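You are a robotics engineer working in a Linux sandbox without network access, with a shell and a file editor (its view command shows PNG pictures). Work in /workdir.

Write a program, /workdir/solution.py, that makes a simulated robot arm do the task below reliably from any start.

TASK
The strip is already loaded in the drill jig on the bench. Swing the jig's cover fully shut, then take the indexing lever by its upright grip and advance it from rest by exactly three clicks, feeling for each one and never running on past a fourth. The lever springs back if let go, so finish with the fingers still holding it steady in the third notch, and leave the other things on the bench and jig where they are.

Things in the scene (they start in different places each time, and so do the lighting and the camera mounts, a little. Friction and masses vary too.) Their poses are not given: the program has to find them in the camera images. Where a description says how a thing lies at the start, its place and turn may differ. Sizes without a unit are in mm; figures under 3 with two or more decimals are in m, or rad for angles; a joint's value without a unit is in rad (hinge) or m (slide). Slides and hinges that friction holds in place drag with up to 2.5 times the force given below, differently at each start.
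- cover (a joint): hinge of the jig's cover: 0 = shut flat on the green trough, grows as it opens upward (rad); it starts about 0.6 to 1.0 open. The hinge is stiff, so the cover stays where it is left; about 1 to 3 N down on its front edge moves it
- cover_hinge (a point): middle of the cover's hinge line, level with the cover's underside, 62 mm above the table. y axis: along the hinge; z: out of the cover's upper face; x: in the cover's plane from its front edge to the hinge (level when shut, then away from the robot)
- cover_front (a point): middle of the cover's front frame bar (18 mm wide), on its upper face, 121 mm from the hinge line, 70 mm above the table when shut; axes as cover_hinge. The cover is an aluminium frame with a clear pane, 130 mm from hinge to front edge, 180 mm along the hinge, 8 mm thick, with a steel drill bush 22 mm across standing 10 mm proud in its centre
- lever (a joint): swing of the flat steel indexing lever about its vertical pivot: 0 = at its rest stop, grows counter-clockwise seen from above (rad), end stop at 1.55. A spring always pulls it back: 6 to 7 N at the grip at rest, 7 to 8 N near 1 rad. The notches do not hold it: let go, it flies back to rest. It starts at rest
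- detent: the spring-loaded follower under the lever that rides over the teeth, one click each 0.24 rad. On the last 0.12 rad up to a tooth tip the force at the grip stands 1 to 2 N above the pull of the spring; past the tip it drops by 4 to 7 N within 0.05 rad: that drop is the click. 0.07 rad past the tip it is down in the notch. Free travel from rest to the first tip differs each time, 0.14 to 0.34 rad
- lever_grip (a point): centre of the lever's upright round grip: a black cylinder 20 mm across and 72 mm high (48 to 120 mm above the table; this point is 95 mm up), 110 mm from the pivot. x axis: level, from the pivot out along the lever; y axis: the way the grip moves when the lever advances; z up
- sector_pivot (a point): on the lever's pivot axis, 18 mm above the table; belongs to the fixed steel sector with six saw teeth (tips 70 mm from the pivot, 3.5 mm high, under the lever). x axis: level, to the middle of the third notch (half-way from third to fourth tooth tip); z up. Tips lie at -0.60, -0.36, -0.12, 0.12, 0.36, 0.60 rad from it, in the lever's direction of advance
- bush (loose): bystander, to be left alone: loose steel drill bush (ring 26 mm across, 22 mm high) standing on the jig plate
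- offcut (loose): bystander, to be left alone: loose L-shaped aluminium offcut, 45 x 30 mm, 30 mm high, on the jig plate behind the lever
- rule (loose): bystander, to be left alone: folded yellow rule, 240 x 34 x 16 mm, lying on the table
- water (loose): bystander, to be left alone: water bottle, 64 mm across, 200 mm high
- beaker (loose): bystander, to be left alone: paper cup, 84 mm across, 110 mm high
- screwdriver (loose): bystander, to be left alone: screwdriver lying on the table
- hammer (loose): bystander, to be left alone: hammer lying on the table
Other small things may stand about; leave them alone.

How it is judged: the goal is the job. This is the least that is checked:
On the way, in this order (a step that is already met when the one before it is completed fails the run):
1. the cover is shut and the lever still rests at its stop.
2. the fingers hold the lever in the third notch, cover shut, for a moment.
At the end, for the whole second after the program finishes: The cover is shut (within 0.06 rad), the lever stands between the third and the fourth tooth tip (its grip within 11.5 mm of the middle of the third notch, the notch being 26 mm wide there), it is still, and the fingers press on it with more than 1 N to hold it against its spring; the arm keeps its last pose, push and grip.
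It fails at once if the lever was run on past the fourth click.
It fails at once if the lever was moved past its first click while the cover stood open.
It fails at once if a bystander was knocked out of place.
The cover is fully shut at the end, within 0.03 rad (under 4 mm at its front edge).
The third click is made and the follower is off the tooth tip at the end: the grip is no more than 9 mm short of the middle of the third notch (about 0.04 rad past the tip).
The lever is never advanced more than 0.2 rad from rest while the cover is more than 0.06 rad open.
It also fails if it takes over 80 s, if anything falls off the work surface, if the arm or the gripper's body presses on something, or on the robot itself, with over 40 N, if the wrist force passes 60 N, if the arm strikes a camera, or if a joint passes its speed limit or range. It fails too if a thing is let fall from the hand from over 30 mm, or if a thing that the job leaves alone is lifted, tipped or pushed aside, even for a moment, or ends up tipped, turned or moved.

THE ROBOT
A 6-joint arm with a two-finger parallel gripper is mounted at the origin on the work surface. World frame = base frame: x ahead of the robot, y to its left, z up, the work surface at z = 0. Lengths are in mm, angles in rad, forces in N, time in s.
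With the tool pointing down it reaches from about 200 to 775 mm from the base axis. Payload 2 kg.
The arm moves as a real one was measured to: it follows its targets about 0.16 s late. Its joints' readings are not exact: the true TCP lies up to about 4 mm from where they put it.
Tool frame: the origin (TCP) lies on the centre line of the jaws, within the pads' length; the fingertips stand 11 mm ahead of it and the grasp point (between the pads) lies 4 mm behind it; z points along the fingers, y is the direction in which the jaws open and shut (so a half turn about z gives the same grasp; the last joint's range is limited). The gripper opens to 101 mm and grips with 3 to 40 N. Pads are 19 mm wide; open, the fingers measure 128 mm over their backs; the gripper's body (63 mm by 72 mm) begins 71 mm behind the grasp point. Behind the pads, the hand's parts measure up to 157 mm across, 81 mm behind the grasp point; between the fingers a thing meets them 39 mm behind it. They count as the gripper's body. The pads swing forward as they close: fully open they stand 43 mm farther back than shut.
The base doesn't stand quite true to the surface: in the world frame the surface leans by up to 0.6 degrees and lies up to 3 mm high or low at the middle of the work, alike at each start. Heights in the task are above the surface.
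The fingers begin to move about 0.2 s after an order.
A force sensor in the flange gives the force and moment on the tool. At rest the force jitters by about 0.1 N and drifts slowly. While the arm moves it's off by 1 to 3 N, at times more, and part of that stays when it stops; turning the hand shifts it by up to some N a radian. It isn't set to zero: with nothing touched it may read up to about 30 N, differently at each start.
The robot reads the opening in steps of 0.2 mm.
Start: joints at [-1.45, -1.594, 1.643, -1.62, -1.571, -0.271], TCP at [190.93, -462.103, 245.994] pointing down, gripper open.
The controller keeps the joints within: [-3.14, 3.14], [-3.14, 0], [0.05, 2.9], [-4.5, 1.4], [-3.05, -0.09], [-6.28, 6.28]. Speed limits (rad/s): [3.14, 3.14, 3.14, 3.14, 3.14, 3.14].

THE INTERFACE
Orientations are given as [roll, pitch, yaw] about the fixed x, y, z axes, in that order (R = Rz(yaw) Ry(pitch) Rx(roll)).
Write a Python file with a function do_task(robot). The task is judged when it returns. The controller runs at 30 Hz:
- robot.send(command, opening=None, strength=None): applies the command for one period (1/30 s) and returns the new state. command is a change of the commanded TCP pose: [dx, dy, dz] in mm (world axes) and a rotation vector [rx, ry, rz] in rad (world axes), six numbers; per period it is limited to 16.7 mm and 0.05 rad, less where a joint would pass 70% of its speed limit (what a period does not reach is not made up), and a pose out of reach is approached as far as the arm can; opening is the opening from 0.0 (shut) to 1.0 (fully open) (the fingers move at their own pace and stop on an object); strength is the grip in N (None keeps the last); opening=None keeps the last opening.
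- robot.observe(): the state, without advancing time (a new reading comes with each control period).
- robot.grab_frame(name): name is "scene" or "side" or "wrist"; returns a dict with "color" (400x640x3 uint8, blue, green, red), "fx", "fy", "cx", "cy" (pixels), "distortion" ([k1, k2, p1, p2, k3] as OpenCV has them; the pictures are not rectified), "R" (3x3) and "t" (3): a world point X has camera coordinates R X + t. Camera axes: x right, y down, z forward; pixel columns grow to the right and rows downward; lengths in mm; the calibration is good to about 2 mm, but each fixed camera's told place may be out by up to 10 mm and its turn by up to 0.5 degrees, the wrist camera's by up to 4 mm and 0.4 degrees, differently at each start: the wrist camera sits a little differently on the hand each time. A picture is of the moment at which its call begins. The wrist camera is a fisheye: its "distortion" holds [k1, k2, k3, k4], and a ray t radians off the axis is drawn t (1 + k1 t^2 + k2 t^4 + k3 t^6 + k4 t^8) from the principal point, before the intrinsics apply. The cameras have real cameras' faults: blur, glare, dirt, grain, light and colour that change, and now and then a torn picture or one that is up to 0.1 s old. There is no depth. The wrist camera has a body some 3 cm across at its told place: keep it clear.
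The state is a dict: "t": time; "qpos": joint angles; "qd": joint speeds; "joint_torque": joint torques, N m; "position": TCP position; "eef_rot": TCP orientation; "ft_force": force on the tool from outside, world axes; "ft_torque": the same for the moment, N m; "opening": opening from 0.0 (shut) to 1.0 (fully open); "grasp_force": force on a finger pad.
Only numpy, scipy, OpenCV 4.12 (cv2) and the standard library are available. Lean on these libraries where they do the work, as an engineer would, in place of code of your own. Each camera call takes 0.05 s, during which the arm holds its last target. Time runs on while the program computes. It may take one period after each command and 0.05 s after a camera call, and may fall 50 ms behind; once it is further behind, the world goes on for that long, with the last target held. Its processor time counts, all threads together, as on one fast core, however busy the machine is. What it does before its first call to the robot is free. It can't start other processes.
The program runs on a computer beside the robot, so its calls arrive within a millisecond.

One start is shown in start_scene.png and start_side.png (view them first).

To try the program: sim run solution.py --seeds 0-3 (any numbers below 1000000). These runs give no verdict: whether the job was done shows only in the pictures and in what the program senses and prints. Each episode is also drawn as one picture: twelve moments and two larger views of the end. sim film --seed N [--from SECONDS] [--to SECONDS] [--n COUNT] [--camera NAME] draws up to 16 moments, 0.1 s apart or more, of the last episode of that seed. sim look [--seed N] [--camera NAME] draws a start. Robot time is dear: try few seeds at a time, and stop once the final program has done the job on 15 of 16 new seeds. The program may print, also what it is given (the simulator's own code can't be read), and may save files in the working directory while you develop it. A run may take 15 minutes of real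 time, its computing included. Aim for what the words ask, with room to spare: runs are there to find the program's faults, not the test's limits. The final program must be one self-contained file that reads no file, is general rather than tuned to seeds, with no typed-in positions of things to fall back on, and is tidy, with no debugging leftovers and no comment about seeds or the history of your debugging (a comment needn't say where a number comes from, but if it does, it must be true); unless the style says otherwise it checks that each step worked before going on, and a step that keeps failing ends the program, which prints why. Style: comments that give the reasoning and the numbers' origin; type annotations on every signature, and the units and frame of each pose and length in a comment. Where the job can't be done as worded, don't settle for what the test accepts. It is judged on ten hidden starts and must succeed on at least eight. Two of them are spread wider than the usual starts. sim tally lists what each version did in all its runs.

View /workdir/start_scene.png

View /workdir/start_side.png

```bash
cd /workdir; ls -la; sim --help; sim run --help; sim look --help; sim film --help; nproc; python3 -V
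```

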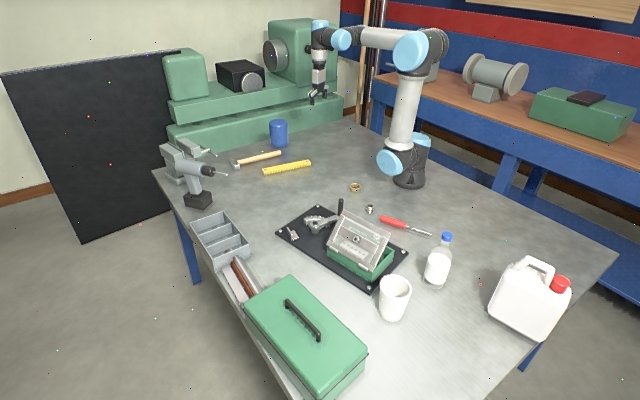

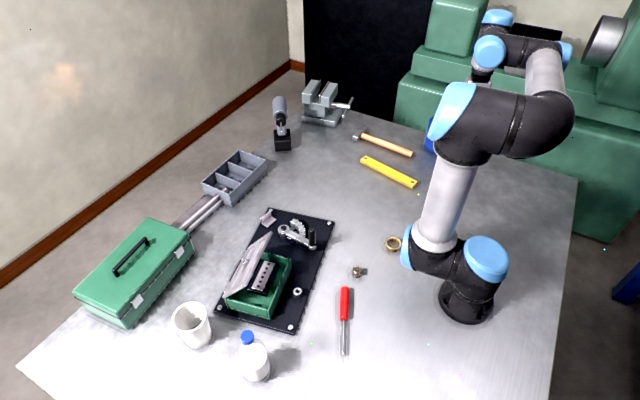

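```text
total 644
drwxr-xr-x  3 agent agent   4096 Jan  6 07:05 .
drwxr-xr-x 23 root  root    4096 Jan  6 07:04 ..
drwxr-xr-x  2 agent agent   4096 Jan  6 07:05 pics
-rw-r--r--  1 agent agent 334969 Jan  1  1970 start_scene.png
-rw-r--r--  1 agent agent 311280 Jan  1  1970 start_side.png
usage: sim [-h] {run,look,film,tally} ...

positional arguments:
  {run,look,film,tally}

options:
  -h, --help            show this help message and exit
usage: sim run [-h] [--seeds SEEDS] [--film] program

positional arguments:
  program

options:
  -h, --help     show this help message and exit
  --seeds SEEDS
  --film
usage: sim look [-h] [--seed SEED] [--camera CAMERA]

options:
  -h, --help       show this help message and exit
  --seed SEED
  --camera CAMERA
usage: sim film [-h] [--seed SEED] [--from START] [--to STOP] [--n N]
                [--camera CAMERA]

options:
  -h, --help       show this help message and exit
  --seed SEED
  --from START
  --to STOP
  --n N
  --camera CAMERA
4
Python 3.13.15
```

```bash
cd /workdir; sim look --seed 1; sim look --seed 2 --camera wrist; sim look --seed 2; sim look --seed 3; ls -la pics . ; sim tally
```

```text
picture: /workdir/pics/look_1.png
picture: /workdir/pics/look_2.png
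picture: /workdir/pics/look_3.png
picture: /workdir/pics/look_4.png
.:
total 644
drwxr-xr-x  3 agent agent   4096 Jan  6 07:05 .
drwxr-xr-x 23 root  root    4096 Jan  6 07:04 ..
drwxr-xr-x  2 agent agent   4096 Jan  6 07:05 pics
-rw-r--r--  1 agent agent 334969 Jan  1  1970 start_scene.png
-rw-r--r--  1 agent agent 311280 Jan  1  1970 start_side.png

pics:
total 1264
drwxr-xr-x 2 agent agent   4096 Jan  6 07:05 .
drwxr-xr-x 3 agent agent   4096 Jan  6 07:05 ..
-rw-r--r-- 1 agent agent 333862 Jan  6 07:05 look_1.png
-rw-r--r-- 1 agent agent 284691 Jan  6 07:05 look_2.png
-rw-r--r-- 1 agent agent 324283 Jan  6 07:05 look_3.png
-rw-r--r-- 1 agent agent 334030 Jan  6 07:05 look_4.png
no runs yet
```

View /workdir/pics/look_1.png

View /workdir/pics/look_2.png

View /workdir/pics/look_3.png

View /workdir/pics/look_4.png

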